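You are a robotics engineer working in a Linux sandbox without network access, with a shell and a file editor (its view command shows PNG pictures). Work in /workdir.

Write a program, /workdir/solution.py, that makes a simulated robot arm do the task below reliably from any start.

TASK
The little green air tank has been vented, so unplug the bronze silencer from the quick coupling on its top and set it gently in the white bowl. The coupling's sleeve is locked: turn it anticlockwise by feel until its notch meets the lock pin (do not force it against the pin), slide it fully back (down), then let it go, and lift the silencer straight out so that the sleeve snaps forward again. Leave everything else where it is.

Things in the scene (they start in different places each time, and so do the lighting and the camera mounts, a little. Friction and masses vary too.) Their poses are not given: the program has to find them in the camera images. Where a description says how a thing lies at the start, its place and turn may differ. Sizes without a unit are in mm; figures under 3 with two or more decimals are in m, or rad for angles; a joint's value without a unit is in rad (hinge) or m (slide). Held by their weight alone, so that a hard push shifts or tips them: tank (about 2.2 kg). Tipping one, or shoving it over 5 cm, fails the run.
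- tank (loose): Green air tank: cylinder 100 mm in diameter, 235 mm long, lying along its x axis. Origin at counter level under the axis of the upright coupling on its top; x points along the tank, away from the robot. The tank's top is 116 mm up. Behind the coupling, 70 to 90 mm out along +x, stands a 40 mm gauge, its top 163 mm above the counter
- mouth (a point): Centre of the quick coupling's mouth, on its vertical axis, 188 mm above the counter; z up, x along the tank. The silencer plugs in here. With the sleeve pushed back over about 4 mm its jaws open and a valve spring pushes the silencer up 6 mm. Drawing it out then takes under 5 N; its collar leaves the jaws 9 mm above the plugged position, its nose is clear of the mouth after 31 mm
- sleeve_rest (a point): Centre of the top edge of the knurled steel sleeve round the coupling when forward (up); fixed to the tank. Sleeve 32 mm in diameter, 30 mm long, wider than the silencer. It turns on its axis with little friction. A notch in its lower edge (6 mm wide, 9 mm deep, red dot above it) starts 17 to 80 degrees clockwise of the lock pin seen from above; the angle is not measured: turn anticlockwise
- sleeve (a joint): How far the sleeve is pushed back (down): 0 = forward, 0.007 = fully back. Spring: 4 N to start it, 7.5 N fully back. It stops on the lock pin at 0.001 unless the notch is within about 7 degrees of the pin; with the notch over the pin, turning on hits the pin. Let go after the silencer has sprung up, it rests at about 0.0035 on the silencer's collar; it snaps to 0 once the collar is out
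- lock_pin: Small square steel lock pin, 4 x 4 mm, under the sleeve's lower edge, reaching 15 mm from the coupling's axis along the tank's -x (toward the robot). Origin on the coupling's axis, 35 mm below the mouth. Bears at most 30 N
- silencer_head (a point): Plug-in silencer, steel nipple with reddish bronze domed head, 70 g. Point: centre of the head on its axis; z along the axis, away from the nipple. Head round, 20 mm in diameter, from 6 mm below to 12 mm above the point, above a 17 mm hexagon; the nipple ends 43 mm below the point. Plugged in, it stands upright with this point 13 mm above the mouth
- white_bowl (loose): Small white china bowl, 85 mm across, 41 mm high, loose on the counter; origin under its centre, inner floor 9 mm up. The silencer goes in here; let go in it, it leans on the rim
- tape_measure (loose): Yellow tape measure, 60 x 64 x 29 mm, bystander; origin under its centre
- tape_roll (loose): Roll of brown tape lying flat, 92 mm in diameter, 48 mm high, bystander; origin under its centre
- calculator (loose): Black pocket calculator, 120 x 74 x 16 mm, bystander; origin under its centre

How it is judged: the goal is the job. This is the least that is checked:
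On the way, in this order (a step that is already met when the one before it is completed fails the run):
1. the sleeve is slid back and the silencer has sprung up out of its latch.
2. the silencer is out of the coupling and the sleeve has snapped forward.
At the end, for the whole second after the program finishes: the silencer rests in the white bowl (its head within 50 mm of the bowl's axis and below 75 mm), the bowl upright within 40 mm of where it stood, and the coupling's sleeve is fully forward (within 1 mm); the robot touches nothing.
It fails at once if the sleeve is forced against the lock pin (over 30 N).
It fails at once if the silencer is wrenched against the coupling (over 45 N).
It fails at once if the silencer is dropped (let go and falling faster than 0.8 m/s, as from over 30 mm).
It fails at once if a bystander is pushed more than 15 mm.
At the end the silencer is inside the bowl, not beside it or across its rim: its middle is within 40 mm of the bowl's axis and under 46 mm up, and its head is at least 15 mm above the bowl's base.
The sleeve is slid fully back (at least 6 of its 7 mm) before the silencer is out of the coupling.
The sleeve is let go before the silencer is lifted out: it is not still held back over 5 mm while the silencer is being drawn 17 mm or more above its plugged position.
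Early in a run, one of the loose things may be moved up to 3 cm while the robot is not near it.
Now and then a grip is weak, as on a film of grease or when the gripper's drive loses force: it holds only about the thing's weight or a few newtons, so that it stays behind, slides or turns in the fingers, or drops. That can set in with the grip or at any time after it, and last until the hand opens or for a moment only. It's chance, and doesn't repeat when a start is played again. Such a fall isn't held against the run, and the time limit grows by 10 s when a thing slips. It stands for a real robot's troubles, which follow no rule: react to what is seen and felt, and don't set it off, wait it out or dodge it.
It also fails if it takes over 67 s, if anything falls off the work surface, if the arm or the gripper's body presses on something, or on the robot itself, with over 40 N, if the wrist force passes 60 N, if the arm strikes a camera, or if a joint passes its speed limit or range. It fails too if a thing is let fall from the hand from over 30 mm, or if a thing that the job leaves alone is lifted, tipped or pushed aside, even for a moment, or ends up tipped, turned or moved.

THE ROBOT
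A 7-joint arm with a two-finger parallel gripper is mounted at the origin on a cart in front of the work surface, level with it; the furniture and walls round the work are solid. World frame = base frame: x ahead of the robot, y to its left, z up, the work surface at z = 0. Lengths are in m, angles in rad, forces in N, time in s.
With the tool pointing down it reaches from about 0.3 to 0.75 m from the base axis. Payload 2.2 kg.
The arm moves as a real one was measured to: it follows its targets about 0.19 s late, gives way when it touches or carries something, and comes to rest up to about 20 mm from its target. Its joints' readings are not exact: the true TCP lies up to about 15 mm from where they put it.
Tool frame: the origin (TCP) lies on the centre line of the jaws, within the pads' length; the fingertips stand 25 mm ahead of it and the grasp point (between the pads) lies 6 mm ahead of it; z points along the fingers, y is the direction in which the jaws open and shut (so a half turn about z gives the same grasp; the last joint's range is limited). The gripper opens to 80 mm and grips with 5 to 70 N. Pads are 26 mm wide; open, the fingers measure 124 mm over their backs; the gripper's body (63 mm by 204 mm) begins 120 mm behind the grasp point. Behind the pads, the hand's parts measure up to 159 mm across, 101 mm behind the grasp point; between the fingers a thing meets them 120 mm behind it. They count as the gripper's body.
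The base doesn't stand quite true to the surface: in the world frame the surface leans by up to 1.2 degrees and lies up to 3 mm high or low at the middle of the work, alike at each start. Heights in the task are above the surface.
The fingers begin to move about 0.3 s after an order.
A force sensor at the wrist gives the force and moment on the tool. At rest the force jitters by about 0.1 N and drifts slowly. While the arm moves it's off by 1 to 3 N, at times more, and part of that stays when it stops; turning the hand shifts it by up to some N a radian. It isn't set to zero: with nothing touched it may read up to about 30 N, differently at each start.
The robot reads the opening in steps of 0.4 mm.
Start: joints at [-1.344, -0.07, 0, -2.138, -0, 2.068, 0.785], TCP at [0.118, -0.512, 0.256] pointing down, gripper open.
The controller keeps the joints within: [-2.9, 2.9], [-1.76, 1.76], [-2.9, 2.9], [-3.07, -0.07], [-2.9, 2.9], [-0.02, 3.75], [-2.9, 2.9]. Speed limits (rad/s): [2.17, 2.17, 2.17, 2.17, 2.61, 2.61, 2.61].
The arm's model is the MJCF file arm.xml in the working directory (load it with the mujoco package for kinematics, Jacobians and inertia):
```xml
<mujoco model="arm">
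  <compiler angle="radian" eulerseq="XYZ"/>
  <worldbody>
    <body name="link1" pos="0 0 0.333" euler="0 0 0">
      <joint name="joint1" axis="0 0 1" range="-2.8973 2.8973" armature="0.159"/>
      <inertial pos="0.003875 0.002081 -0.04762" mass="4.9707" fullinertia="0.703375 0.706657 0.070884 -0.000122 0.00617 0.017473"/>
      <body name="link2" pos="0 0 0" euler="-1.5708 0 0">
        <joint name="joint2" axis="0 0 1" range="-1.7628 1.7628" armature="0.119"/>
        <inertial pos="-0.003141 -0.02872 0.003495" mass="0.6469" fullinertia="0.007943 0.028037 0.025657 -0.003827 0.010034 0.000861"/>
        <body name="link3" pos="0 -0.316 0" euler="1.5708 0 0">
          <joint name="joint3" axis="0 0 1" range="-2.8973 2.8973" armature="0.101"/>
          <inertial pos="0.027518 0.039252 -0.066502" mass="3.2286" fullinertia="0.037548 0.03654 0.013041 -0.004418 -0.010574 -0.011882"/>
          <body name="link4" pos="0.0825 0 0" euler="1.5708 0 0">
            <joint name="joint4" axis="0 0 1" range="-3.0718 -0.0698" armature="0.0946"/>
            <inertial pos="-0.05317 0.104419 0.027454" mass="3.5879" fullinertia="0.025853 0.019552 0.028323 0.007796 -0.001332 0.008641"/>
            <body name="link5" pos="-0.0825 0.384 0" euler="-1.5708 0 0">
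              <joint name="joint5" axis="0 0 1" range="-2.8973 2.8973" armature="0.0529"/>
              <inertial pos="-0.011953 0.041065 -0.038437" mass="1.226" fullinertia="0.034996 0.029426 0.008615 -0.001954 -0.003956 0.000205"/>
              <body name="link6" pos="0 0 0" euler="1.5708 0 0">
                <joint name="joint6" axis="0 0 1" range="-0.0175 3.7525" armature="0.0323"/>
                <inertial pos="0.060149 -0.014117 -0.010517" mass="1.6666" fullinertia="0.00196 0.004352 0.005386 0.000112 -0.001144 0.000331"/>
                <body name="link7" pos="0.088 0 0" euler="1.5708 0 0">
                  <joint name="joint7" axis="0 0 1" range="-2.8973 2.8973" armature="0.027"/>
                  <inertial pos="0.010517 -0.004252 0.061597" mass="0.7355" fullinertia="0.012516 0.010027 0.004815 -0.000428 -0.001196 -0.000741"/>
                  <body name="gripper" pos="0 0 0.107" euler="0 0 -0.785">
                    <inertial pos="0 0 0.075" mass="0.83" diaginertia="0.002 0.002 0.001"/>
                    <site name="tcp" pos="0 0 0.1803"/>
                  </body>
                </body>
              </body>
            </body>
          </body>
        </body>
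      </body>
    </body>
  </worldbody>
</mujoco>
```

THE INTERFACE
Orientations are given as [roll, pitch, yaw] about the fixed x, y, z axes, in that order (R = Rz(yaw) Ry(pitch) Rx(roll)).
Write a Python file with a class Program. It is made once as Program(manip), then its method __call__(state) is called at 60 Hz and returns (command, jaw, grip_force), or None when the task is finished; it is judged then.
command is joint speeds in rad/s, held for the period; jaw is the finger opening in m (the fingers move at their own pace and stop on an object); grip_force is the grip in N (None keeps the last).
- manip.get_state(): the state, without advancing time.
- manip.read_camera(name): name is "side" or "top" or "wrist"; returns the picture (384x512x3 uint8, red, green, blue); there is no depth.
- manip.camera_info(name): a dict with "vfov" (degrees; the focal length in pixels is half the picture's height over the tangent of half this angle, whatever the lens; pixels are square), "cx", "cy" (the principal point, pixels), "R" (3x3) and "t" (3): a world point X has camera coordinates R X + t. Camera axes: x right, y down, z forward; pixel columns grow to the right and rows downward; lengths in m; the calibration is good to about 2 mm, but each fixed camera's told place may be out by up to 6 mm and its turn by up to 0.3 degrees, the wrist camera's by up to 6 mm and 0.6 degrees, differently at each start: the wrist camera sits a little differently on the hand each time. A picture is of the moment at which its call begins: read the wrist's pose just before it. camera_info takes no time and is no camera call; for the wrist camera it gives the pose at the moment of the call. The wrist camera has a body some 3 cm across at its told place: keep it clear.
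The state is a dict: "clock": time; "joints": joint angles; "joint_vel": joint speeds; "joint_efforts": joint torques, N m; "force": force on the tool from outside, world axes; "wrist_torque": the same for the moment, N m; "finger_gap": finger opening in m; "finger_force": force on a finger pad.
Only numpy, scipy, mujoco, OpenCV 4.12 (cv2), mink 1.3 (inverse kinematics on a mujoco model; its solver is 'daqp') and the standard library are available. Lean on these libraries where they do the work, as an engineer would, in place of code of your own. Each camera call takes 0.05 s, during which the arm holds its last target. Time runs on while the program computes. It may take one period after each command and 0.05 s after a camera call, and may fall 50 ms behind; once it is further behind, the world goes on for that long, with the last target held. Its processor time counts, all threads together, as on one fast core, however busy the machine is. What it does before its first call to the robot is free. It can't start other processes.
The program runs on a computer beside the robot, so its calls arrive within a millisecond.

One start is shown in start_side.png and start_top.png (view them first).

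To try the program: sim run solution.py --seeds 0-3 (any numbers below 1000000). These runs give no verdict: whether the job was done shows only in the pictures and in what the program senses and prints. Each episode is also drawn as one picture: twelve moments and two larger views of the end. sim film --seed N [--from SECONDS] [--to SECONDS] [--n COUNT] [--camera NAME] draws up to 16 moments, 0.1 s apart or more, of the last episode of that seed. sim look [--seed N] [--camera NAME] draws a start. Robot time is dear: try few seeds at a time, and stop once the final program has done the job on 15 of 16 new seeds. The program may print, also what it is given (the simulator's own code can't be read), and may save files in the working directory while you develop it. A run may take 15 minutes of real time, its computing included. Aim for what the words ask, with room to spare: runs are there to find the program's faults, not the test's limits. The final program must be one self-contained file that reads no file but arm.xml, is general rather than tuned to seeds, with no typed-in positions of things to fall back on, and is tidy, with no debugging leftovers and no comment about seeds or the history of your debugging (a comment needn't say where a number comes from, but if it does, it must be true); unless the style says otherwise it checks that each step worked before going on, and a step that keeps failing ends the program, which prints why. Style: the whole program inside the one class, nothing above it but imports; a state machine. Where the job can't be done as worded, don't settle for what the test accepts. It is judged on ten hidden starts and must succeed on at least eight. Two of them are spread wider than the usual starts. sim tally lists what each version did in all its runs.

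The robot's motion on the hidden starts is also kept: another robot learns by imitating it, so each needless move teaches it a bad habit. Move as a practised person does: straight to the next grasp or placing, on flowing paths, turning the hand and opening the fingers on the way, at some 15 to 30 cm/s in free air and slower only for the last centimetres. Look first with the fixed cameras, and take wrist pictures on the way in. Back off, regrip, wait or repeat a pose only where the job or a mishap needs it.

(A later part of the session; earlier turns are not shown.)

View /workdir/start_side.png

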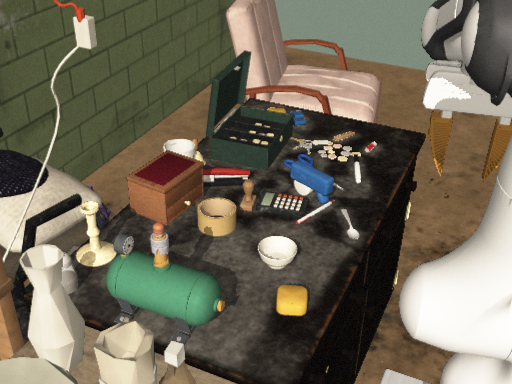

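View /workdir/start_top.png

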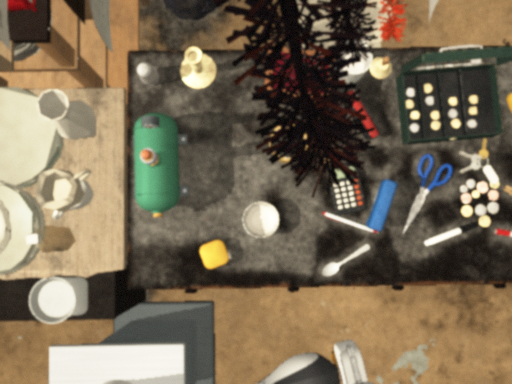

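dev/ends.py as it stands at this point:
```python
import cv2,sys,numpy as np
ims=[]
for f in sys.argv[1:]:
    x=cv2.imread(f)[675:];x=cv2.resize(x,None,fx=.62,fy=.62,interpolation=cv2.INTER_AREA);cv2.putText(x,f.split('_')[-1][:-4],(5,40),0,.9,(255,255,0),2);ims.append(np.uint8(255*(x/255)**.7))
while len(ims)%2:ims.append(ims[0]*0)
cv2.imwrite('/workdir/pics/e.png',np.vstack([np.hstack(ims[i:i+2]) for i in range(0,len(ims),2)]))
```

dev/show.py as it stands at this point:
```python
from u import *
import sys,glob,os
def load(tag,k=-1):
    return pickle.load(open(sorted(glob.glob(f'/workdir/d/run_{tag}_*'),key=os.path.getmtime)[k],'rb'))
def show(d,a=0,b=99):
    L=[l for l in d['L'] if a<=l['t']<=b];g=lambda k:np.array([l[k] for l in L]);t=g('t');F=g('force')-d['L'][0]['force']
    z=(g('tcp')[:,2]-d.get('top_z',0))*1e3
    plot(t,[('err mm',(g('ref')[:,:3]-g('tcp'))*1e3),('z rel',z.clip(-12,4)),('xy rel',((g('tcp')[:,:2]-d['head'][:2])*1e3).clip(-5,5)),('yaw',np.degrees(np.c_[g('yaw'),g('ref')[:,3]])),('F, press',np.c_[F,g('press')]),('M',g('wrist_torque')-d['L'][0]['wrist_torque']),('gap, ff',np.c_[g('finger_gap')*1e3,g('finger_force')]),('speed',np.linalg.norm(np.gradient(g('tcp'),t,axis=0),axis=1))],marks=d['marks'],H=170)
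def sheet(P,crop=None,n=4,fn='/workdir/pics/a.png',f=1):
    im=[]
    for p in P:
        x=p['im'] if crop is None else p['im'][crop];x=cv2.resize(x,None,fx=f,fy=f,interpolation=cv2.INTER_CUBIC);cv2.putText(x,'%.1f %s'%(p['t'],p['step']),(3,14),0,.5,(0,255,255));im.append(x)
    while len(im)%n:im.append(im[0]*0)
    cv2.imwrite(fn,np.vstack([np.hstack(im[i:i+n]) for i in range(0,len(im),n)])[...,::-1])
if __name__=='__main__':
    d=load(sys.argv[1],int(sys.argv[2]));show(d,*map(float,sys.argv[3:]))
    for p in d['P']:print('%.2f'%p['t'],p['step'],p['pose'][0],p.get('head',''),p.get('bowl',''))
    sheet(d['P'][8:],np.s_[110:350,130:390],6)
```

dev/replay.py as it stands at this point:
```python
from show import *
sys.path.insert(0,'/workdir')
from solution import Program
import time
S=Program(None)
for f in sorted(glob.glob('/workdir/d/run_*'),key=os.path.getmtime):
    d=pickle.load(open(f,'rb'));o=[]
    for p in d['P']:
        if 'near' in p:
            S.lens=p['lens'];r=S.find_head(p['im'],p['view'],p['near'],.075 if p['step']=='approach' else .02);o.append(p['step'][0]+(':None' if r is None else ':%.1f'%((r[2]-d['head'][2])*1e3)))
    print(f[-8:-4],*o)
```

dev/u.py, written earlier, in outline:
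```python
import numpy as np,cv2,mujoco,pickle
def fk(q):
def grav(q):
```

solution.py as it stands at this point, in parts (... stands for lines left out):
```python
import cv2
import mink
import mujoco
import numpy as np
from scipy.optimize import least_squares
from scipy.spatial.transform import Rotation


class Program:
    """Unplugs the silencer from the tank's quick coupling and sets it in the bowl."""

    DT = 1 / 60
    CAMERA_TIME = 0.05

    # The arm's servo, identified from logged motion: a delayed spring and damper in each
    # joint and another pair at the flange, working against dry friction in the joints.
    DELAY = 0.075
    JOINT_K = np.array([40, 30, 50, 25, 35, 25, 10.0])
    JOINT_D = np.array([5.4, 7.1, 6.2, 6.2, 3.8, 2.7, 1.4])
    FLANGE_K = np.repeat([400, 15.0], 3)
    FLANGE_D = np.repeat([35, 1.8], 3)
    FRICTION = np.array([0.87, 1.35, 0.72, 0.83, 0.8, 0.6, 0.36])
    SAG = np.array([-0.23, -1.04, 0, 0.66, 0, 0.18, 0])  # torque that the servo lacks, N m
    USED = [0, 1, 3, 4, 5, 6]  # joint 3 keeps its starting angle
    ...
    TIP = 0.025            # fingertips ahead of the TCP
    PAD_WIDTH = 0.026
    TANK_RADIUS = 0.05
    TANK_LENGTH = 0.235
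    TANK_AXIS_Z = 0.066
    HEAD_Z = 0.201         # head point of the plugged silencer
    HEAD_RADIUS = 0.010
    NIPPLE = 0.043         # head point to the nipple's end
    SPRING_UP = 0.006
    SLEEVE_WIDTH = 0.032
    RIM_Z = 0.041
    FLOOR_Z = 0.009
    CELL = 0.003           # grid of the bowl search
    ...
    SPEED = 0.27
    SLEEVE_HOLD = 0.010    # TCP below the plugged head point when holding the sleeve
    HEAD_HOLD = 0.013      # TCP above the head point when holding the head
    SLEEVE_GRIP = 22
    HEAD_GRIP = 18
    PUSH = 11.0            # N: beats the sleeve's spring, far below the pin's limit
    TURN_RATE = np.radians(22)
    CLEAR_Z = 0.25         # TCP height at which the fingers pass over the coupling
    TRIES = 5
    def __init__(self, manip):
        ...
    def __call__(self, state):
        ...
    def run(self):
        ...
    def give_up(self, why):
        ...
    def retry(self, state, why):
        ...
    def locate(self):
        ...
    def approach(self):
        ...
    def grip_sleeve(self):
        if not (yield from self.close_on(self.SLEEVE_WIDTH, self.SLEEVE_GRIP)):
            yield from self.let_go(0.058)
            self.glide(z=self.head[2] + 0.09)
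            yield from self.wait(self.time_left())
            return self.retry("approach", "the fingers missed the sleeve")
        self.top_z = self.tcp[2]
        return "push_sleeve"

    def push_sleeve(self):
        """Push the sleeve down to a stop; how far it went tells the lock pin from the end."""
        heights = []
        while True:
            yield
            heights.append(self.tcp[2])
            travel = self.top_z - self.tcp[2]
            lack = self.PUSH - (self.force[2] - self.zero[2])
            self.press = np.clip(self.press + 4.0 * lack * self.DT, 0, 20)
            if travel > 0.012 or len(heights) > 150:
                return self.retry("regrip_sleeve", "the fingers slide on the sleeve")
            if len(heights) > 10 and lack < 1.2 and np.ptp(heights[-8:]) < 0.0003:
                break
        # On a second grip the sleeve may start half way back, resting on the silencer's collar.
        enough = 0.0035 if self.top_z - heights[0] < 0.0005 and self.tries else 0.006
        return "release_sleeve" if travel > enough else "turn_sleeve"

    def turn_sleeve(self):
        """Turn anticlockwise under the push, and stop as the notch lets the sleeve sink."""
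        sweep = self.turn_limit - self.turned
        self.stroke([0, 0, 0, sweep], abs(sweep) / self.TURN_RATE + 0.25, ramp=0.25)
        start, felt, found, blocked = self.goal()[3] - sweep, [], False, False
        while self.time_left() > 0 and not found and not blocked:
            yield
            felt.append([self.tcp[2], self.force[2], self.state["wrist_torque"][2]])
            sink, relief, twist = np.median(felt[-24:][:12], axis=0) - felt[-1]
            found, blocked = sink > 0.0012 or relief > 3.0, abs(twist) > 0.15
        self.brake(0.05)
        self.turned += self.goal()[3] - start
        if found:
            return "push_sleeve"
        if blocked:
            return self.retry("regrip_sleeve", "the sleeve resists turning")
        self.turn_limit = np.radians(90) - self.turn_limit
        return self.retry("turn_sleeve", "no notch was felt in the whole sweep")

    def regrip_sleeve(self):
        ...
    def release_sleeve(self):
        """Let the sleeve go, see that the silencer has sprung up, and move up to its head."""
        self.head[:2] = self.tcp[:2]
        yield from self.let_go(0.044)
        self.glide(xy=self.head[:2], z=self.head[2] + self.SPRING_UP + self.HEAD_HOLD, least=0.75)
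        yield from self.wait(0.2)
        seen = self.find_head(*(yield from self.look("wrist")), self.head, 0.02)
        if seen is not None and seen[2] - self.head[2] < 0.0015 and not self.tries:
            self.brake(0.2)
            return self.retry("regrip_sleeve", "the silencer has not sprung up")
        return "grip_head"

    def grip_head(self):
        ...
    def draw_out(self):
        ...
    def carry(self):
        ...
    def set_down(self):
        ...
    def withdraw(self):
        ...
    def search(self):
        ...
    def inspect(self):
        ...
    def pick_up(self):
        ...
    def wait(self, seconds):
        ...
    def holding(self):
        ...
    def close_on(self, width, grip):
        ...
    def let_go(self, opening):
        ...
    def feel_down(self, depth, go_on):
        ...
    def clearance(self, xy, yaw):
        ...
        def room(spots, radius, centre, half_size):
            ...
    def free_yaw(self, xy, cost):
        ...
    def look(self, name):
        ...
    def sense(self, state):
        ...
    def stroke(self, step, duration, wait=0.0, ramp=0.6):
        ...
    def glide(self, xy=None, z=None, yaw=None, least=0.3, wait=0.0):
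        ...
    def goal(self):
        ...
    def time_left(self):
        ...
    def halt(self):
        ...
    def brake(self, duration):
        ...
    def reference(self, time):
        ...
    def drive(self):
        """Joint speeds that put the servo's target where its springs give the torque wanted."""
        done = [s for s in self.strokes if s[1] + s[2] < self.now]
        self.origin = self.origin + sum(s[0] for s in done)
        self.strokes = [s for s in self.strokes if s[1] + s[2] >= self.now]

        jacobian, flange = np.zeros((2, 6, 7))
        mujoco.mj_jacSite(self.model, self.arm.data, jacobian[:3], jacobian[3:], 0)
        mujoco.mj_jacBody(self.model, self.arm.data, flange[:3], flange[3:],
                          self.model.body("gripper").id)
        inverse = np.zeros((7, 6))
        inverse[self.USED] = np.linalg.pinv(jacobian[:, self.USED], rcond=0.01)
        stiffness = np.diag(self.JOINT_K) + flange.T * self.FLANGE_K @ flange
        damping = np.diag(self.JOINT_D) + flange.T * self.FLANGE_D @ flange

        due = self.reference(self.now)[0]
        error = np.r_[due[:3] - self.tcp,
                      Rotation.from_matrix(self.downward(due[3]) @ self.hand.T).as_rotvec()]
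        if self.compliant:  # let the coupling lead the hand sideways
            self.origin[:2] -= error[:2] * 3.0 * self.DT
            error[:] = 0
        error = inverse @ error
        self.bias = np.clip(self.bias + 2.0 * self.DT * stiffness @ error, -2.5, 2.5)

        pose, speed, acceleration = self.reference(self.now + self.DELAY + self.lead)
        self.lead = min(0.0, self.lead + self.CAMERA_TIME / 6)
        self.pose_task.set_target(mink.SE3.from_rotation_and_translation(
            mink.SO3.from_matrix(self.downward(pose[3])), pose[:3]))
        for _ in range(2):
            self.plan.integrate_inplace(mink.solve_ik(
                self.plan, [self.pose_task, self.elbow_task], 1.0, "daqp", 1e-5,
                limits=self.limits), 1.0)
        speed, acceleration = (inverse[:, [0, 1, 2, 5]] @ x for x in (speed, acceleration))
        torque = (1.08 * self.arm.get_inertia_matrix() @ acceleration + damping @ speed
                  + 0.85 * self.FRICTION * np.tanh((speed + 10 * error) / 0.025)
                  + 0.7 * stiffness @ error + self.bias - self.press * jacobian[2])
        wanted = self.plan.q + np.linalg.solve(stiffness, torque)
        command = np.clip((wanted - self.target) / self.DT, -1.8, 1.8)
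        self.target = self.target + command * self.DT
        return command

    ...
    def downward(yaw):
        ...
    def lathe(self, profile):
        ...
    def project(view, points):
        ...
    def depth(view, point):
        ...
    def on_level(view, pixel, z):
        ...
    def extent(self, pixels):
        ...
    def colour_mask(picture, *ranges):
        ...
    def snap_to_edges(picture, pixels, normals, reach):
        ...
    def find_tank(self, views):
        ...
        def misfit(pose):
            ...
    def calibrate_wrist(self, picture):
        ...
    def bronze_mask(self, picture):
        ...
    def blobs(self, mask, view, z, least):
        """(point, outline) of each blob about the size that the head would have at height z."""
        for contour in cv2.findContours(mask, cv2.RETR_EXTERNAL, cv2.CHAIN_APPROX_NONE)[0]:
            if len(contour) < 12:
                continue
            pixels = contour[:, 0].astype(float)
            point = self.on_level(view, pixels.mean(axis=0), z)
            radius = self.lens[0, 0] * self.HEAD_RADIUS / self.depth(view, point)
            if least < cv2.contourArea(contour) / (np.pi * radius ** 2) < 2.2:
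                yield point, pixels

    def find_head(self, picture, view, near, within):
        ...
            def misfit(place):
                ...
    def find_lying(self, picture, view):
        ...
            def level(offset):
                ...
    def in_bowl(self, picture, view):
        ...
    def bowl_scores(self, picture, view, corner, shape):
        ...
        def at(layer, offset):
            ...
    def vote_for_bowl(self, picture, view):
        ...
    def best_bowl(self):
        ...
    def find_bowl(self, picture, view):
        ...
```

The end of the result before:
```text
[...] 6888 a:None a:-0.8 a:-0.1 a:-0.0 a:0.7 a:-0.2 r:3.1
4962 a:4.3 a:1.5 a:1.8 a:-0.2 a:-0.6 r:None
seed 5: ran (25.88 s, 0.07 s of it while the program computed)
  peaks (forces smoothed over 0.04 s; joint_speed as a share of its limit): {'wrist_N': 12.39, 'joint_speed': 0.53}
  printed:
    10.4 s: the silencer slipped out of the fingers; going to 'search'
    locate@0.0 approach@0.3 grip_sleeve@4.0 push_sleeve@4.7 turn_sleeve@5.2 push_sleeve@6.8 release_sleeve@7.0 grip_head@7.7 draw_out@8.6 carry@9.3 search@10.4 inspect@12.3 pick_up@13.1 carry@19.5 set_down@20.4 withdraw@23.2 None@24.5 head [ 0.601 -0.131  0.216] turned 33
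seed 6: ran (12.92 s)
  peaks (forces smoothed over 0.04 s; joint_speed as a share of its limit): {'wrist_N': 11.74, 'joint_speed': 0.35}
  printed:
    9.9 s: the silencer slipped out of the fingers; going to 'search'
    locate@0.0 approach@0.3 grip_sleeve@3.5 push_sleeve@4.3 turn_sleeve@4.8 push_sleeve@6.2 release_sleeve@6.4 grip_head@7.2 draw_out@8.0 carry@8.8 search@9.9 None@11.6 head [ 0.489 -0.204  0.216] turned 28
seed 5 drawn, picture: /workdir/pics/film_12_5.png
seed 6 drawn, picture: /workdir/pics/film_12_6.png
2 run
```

```bash
cd /workdir; python dev/ends.py pics/film_12_*; cd dev; python -c "
from show import *
ds=[load('c',k) for k in(0,1)];ds.sort(key=lambda d:-d['now']);d=ds[0];show(d,9);P=[p for p in d['P'] if p['t']>10.3];print(len(P));sheet(P[:6]+P[8:-1:3][:7]+P[-1:]+ds[1]['P'][-2:],None,4)
d=load('b',-1);p=[p for p in d['P'] if p['step']=='release_sleeve'][0];h=cv2.cvtColor(p['im'],cv2.COLOR_RGB2HSV);print(h[285:316:3,225:260:4,0],h[285:316:3,225:260:4,1],h[285:316:3,225:260:4,2])"
```

View /workdir/pics/a.png

View /workdir/pics/p.png

```text
19
[[10 10 10 10 10 10 11 10 10]
 [10  9 10 10 10 12 11 10 10]
 [10 10 10 10 14 13 12 11 10]
 [10 10 10 18 15 14 12 12 10]
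 [10 11 21 19 15 14 12 12 10]
 [14 17 16 16 15 14 13 12 10]
 [14 15 15 15 16 14 13 10  9]
 [11 15 15 15 15 14 11  9 10]
 [17 12 14 14 14 14  9 10 17]
 [17 16 10 12 12 10 12 16 17]
 [17 17 17 17 15 16 15 18 18]] [[158 157 159 159 158 160 155 160 160]
 [160 158 159 159 157 151 152 156 160]
 [158 158 159 161 139 144 148 154 159]
 [157 158 162 126 135 143 147 149 160]
 [159 156 117 123 134 141 146 148 160]
 [140 129 131 135 133 140 146 151 158]
 [139 137 134 137 136 140 145 160 157]
 [111 138 135 136 139 139 158 156 114]
 [ 49 137 142 140 141 143 160 131  50]
 [ 47  49 124 142 147 155  86  45  45]
 [ 48  47  47  48  56  48  49  46  48]] [[157 169 175 186 190 182 238 223 191]
 [163 171 178 192 198 248 247 234 210]
 [166 174 181 198 254 252 251 243 222]
 [167 176 203 255 254 253 251 248 185]
 [168 241 255 255 254 254 251 250 219]
 [254 255 255 254 254 254 252 248 168]
 [254 254 255 254 254 254 252 169 154]
 [219 254 254 254 254 254 236 160 152]
 [156 247 254 254 254 253 199 152 164]
 [159 150 224 249 250 222 158 158 159]
 [160 145 140 153 173 170 162 149 155]]
```

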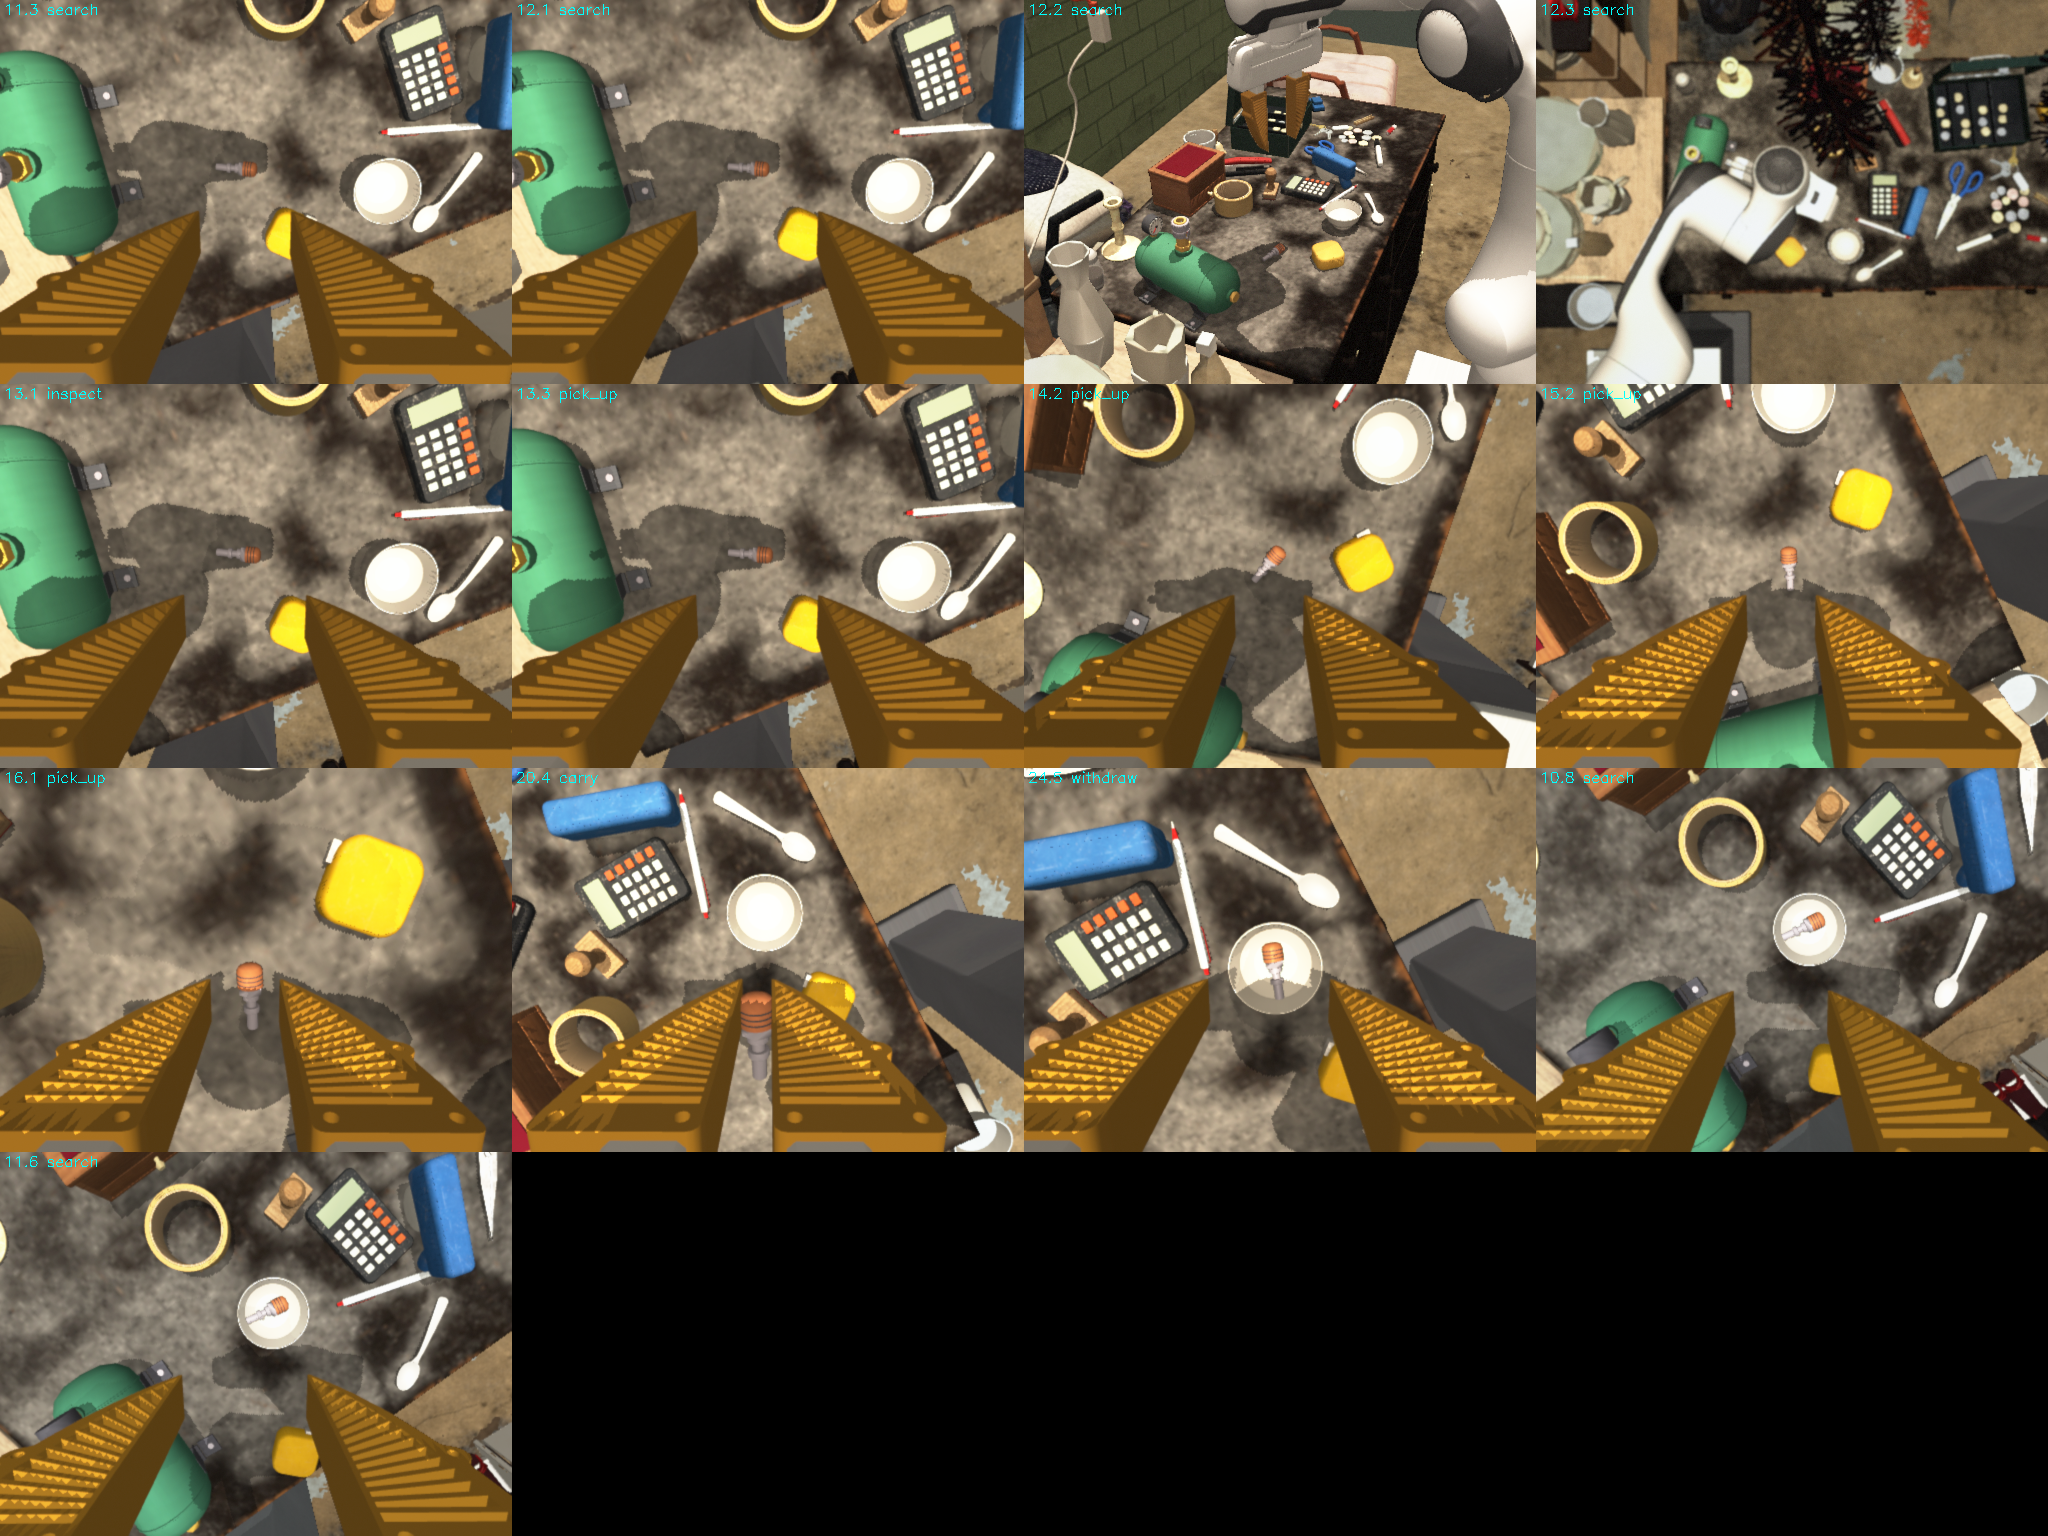

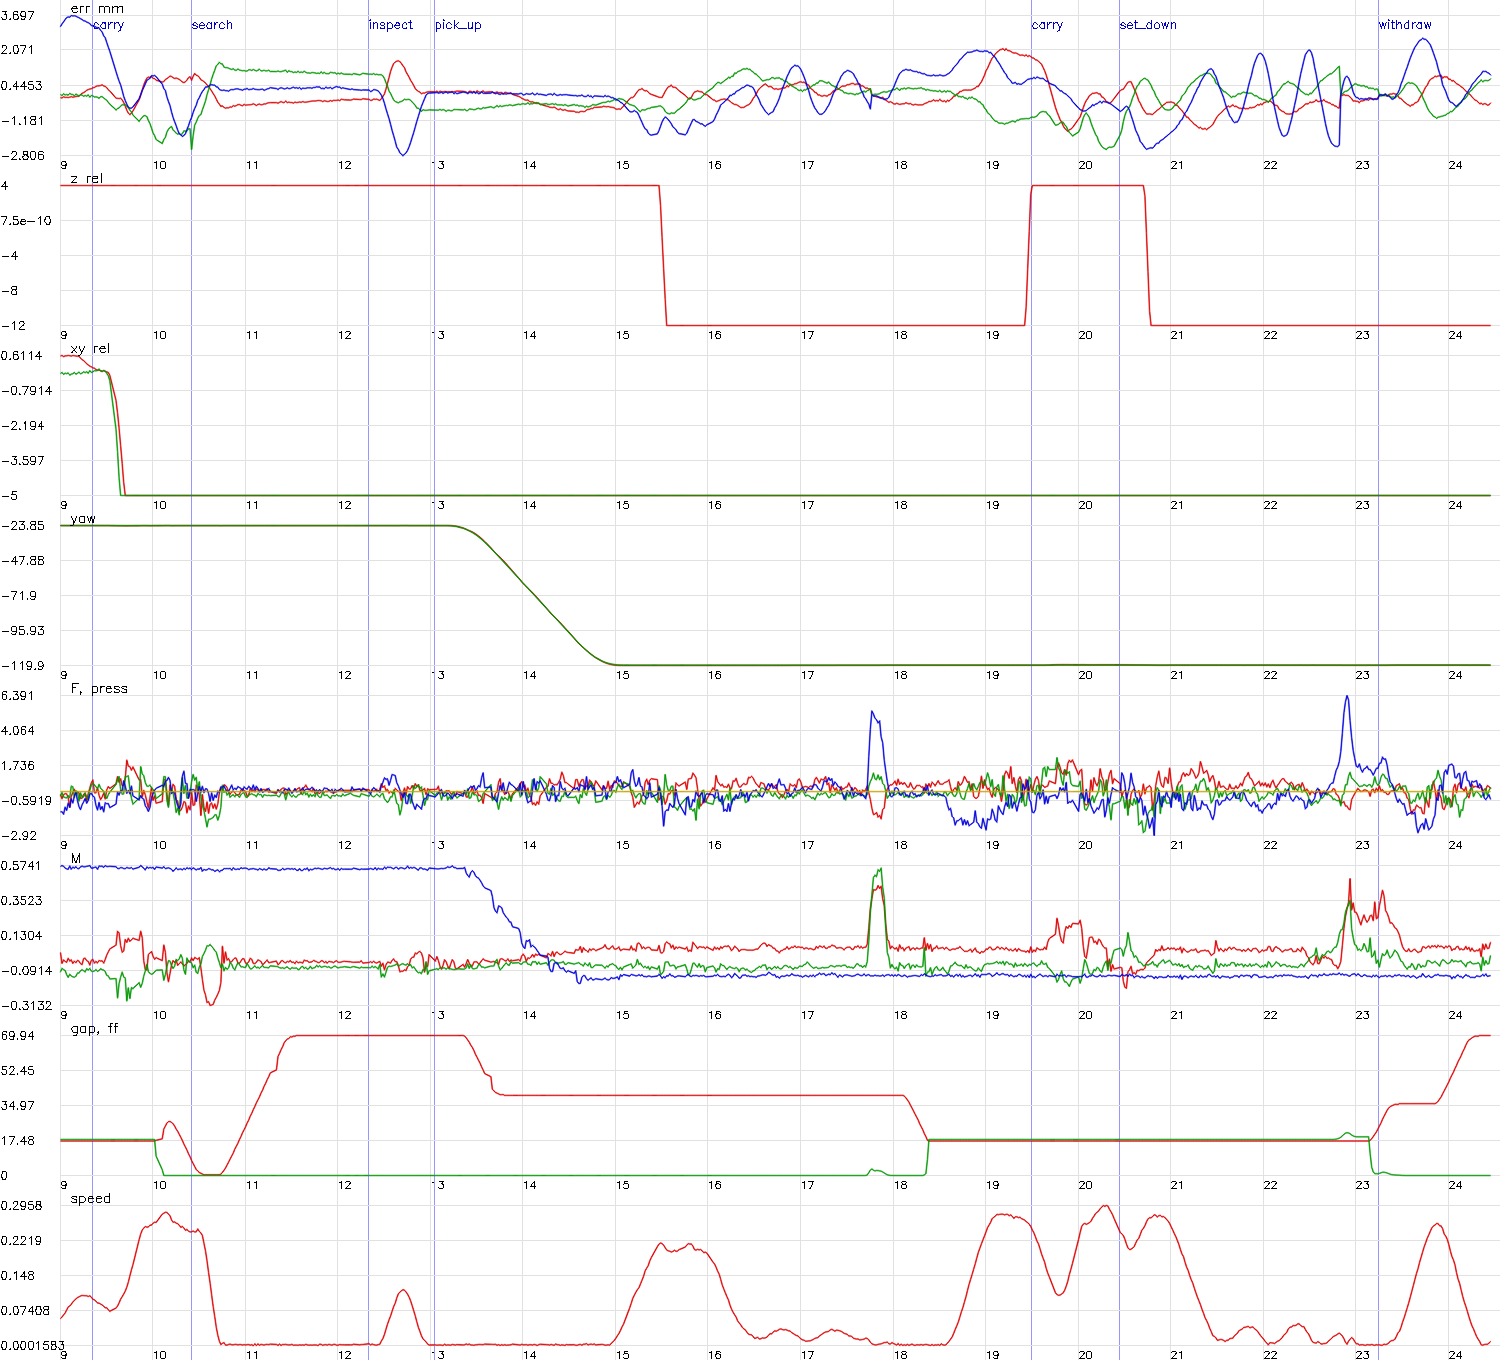

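```bash
cd /workdir; cat > dev/ed3.py <<'E'
s=open('solution.py').read()
def rep(a,b):
    global s
    assert s.count(a)==1,a
    s=s.replace(a,b)
rep('''        self.top_z = self.tcp[2]
''','''        self.top_z = self.tcp[2]
        # The hand sinks 2 mm on the pin; 4.5 mm if the sleeve starts on the silencer's collar.
        self.unlocked_z = self.top_z - 0.0032
''')
rep('''            travel = self.top_z - self.tcp[2]
''','')
rep("if travel > 0.012 or","if self.top_z - self.tcp[2] > 0.012 or")
rep('''                break
        # On a second grip the sleeve may start half way back, resting on the silencer's collar.
        enough = 0.0035 if self.top_z - heights[0] < 0.0005 and self.tries else 0.006
        return "release_sleeve" if travel > enough else "turn_sleeve"
''','''                return "release_sleeve" if self.tcp[2] < self.unlocked_z else "turn_sleeve"
''')
rep('''        sweep = self.turn_limit - self.turned
''','''        self.unlocked_z = self.tcp[2] - 0.003
        sweep = self.turn_limit - self.turned
''')
rep("abs(twist) > 0.15","abs(twist) > 0.2")
rep('''        if seen is not None and seen[2] - self.head[2] < 0.0015 and not self.tries:
''','''        latched = seen is not None and seen[2] - self.head[2] < 0.0015
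        if latched and self.tries.get("regrip_sleeve", 0) < 2:  # after that, the pull decides
''')
rep('''            if len(contour) < 12:
                continue
            pixels = contour[:, 0].astype(float)
''','''            if len(contour) < 12:
                continue
            hull = cv2.convexHull(contour)
            corners = np.vstack([hull[:, 0], hull[0]])
            arc = np.r_[0, np.cumsum(np.linalg.norm(np.diff(corners, axis=0), axis=1))]
            steps = np.linspace(0, arc[-1], 90, endpoint=False)
            pixels = np.c_[np.interp(steps, arc, corners[:, 0]), np.interp(steps, arc, corners[:, 1])]
''')
rep('''            if least < cv2.contourArea(contour) / (np.pi * radius ** 2) < 2.2:
''','''            disc = np.pi * radius ** 2
            if cv2.contourArea(contour) > least * disc and cv2.contourArea(hull) < 2.2 * disc:
''')
rep("0.85 * self.FRICTION * np.tanh((speed + 10 * error) / 0.025)","0.85 * self.FRICTION * np.tanh(speed / self.V0 + error / self.E0)")
rep("+ 0.7 * stiffness @ error","+ self.KP * stiffness @ error")
rep("self.bias + 2.0 * self.DT","self.bias + self.KI * self.DT")
rep("    DT = 1 / 60\n","    V0=.025;E0=.0025;KP=.7;KI=2.\n    DT = 1 / 60\n")
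open('solution.py','w').write(s)
E
python dev/ed3.py; python dev/replay.py
cat > dev/lsim2.py <<'E'
from u import *
import sys
sys.path.insert(0,'/workdir')
from solution import Program as B
from multiprocessing import Pool
class Program(B):
    def run(s):
        a,b=s.AB
        s.glide(xy=a,yaw=-1);s.glide(z=.3,least=1.3);yield from s.wait(s.time_left()-.5);s.glide(z=.205,least=1.35);yield from s.wait(.5);s.glide(xy=np.add(a,[.004,-.003]),least=.45)
        yield from s.wait(s.time_left());s.ph=1;yield from s.wait(.4);s.ph=2;yield from s.wait(.5);s.ph=0
        s.glide(z=.235,least=.75);yield from s.wait(s.time_left());s.ph=3;yield from s.wait(.5);s.ph=0
        s.glide(z=.295,least=1.2);yield from s.wait(.7);s.glide(xy=b);s.glide(z=.095,wait=s.time_left()-.7)
        s.stroke([0,0,-.042,0],.042/.022+.3,s.time_left()-.5,ramp=.3);yield from s.wait(s.time_left()-1.7);s.ph=4;yield from s.wait(1.3);s.step=None
def run(a):
    seed,kw=a;r=np.random.default_rng(seed)
    m=mujoco.MjModel.from_xml_path('arm.xml');m.opt.gravity[:]=0;m.opt.timestep=1/600;m.opt.noslip_iterations=10;m.dof_solimp[:,:2]=.999;m.body_mass[:]*=1.08
    m.dof_frictionloss[:]=B.FRICTION*r.uniform(.8,1.2,7);d=mujoco.MjData(m);d.qpos[:]=[-1.344,-.07,0,-2.138,0,2.068,.785]
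    b=-B.SAG+r.normal(0,.15,7)*B.FRICTION
    P=Program(None);P.__dict__.update(kw);P.ph=0;P.AB=(r.uniform([.45,-.25],[.65,-.1]),r.uniform([.36,-.45],[.55,-.3]));qt=d.qpos.copy();H=[qt.copy()]*35;L=[];J=np.zeros((6,7))
    while 1:
        c=P({'clock':d.time,'joints':d.qpos+r.normal(0,3e-5,7),'force':np.zeros(3)})
        if c is None:break
        L.append(np.r_[d.time,P.ph,(P.reference(d.time)[0][:3]-P.tcp)*1e3,P.tcp[2]*1e3])
        for k in range(10):
            qt=qt+c[0]/600;H.append(qt);mujoco.mj_step1(m,d);mujoco.mj_jacBody(m,d,J[:3],J[3:],8)
            d.qfrc_applied=(np.diag(P.JOINT_K)+J.T*P.FLANGE_K@J)@(H[-36]-d.qpos)-(np.diag(P.JOINT_D)+J.T*P.FLANGE_D@J)@d.qvel+b;mujoco.mj_step2(m,d)
    L=np.array(L);e=np.linalg.norm(L[:,2:5],axis=1);ph=L[:,1]
    return [e.max(),e[ph==1].mean(),e[ph==2].mean(),e[ph==3].mean(),e[ph==4].mean(),(np.diff(L[ph==4,5])*60).std()]
if __name__=='__main__':
  with Pool(4) as p:
    for kw in [{},dict(V0=.01),dict(V0=.01,E0=.005),dict(V0=.005,E0=.004),dict(V0=.01,E0=.005,KP=.3),dict(V0=.01,E0=.01,KP=.3),dict(V0=.006,E0=.004,KP=0),dict(V0=.006,E0=.004,KP=.3,KI=1.5),dict(V0=.015,E0=.006,KP=.3,KI=3)]:
        print(kw,np.mean(p.map(run,[(s,kw) for s in range(8)]),0).round(2))
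E
OMP_NUM_THREADS=1 python dev/lsim2.py
```

```text
0075 a:8.0 a:-0.6 a:-1.2 a:0.1 a:-0.3 r:4.2
4364 a:3.0 a:1.4 a:1.3 a:0.1 a:-0.5 r:5.3
4919 a:None a:-0.6 a:-1.0 a:0.3 a:None r:5.8
6888 a:None a:0.1 a:0.1 a:0.0 a:0.9 a:-0.2 r:3.2
4962 a:5.3 a:1.7 a:2.2 a:-0.3 a:-0.6 r:6.4
4062 a:None a:1.6 a:1.0 a:0.6 a:0.1 a:-0.1 r:3.7 s:None
8616 a:None a:0.2 a:1.5 a:0.3 a:0.2 a:-0.1 r:3.5 s:None i:None
{} [ 3.14  0.82  0.59  0.83  1.04 11.38]
{'V0': 0.01} [2.57 0.65 0.51 0.68 0.54 2.24]
{'V0': 0.01, 'E0': 0.005} [2.7  0.79 0.62 0.65 0.62 2.14]
{'V0': 0.005, 'E0': 0.004} [2.53 0.74 0.62 0.59 0.51 2.12]
{'V0': 0.01, 'E0': 0.005, 'KP': 0.3} [2.96 0.85 0.73 0.73 0.8  2.26]
{'V0': 0.01, 'E0': 0.01, 'KP': 0.3} [3.03 0.91 0.76 0.76 0.9  2.21]
{'V0': 0.006, 'E0': 0.004, 'KP': 0} [3.21 0.69 0.66 0.84 0.92 2.49]
{'V0': 0.006, 'E0': 0.004, 'KP': 0.3, 'KI': 1.5} [2.86 0.9  0.79 0.93 0.77 2.05]
{'V0': 0.015, 'E0': 0.006, 'KP': 0.3, 'KI': 3} [3.15 0.79 0.6  0.49 0.68 3.16]
```

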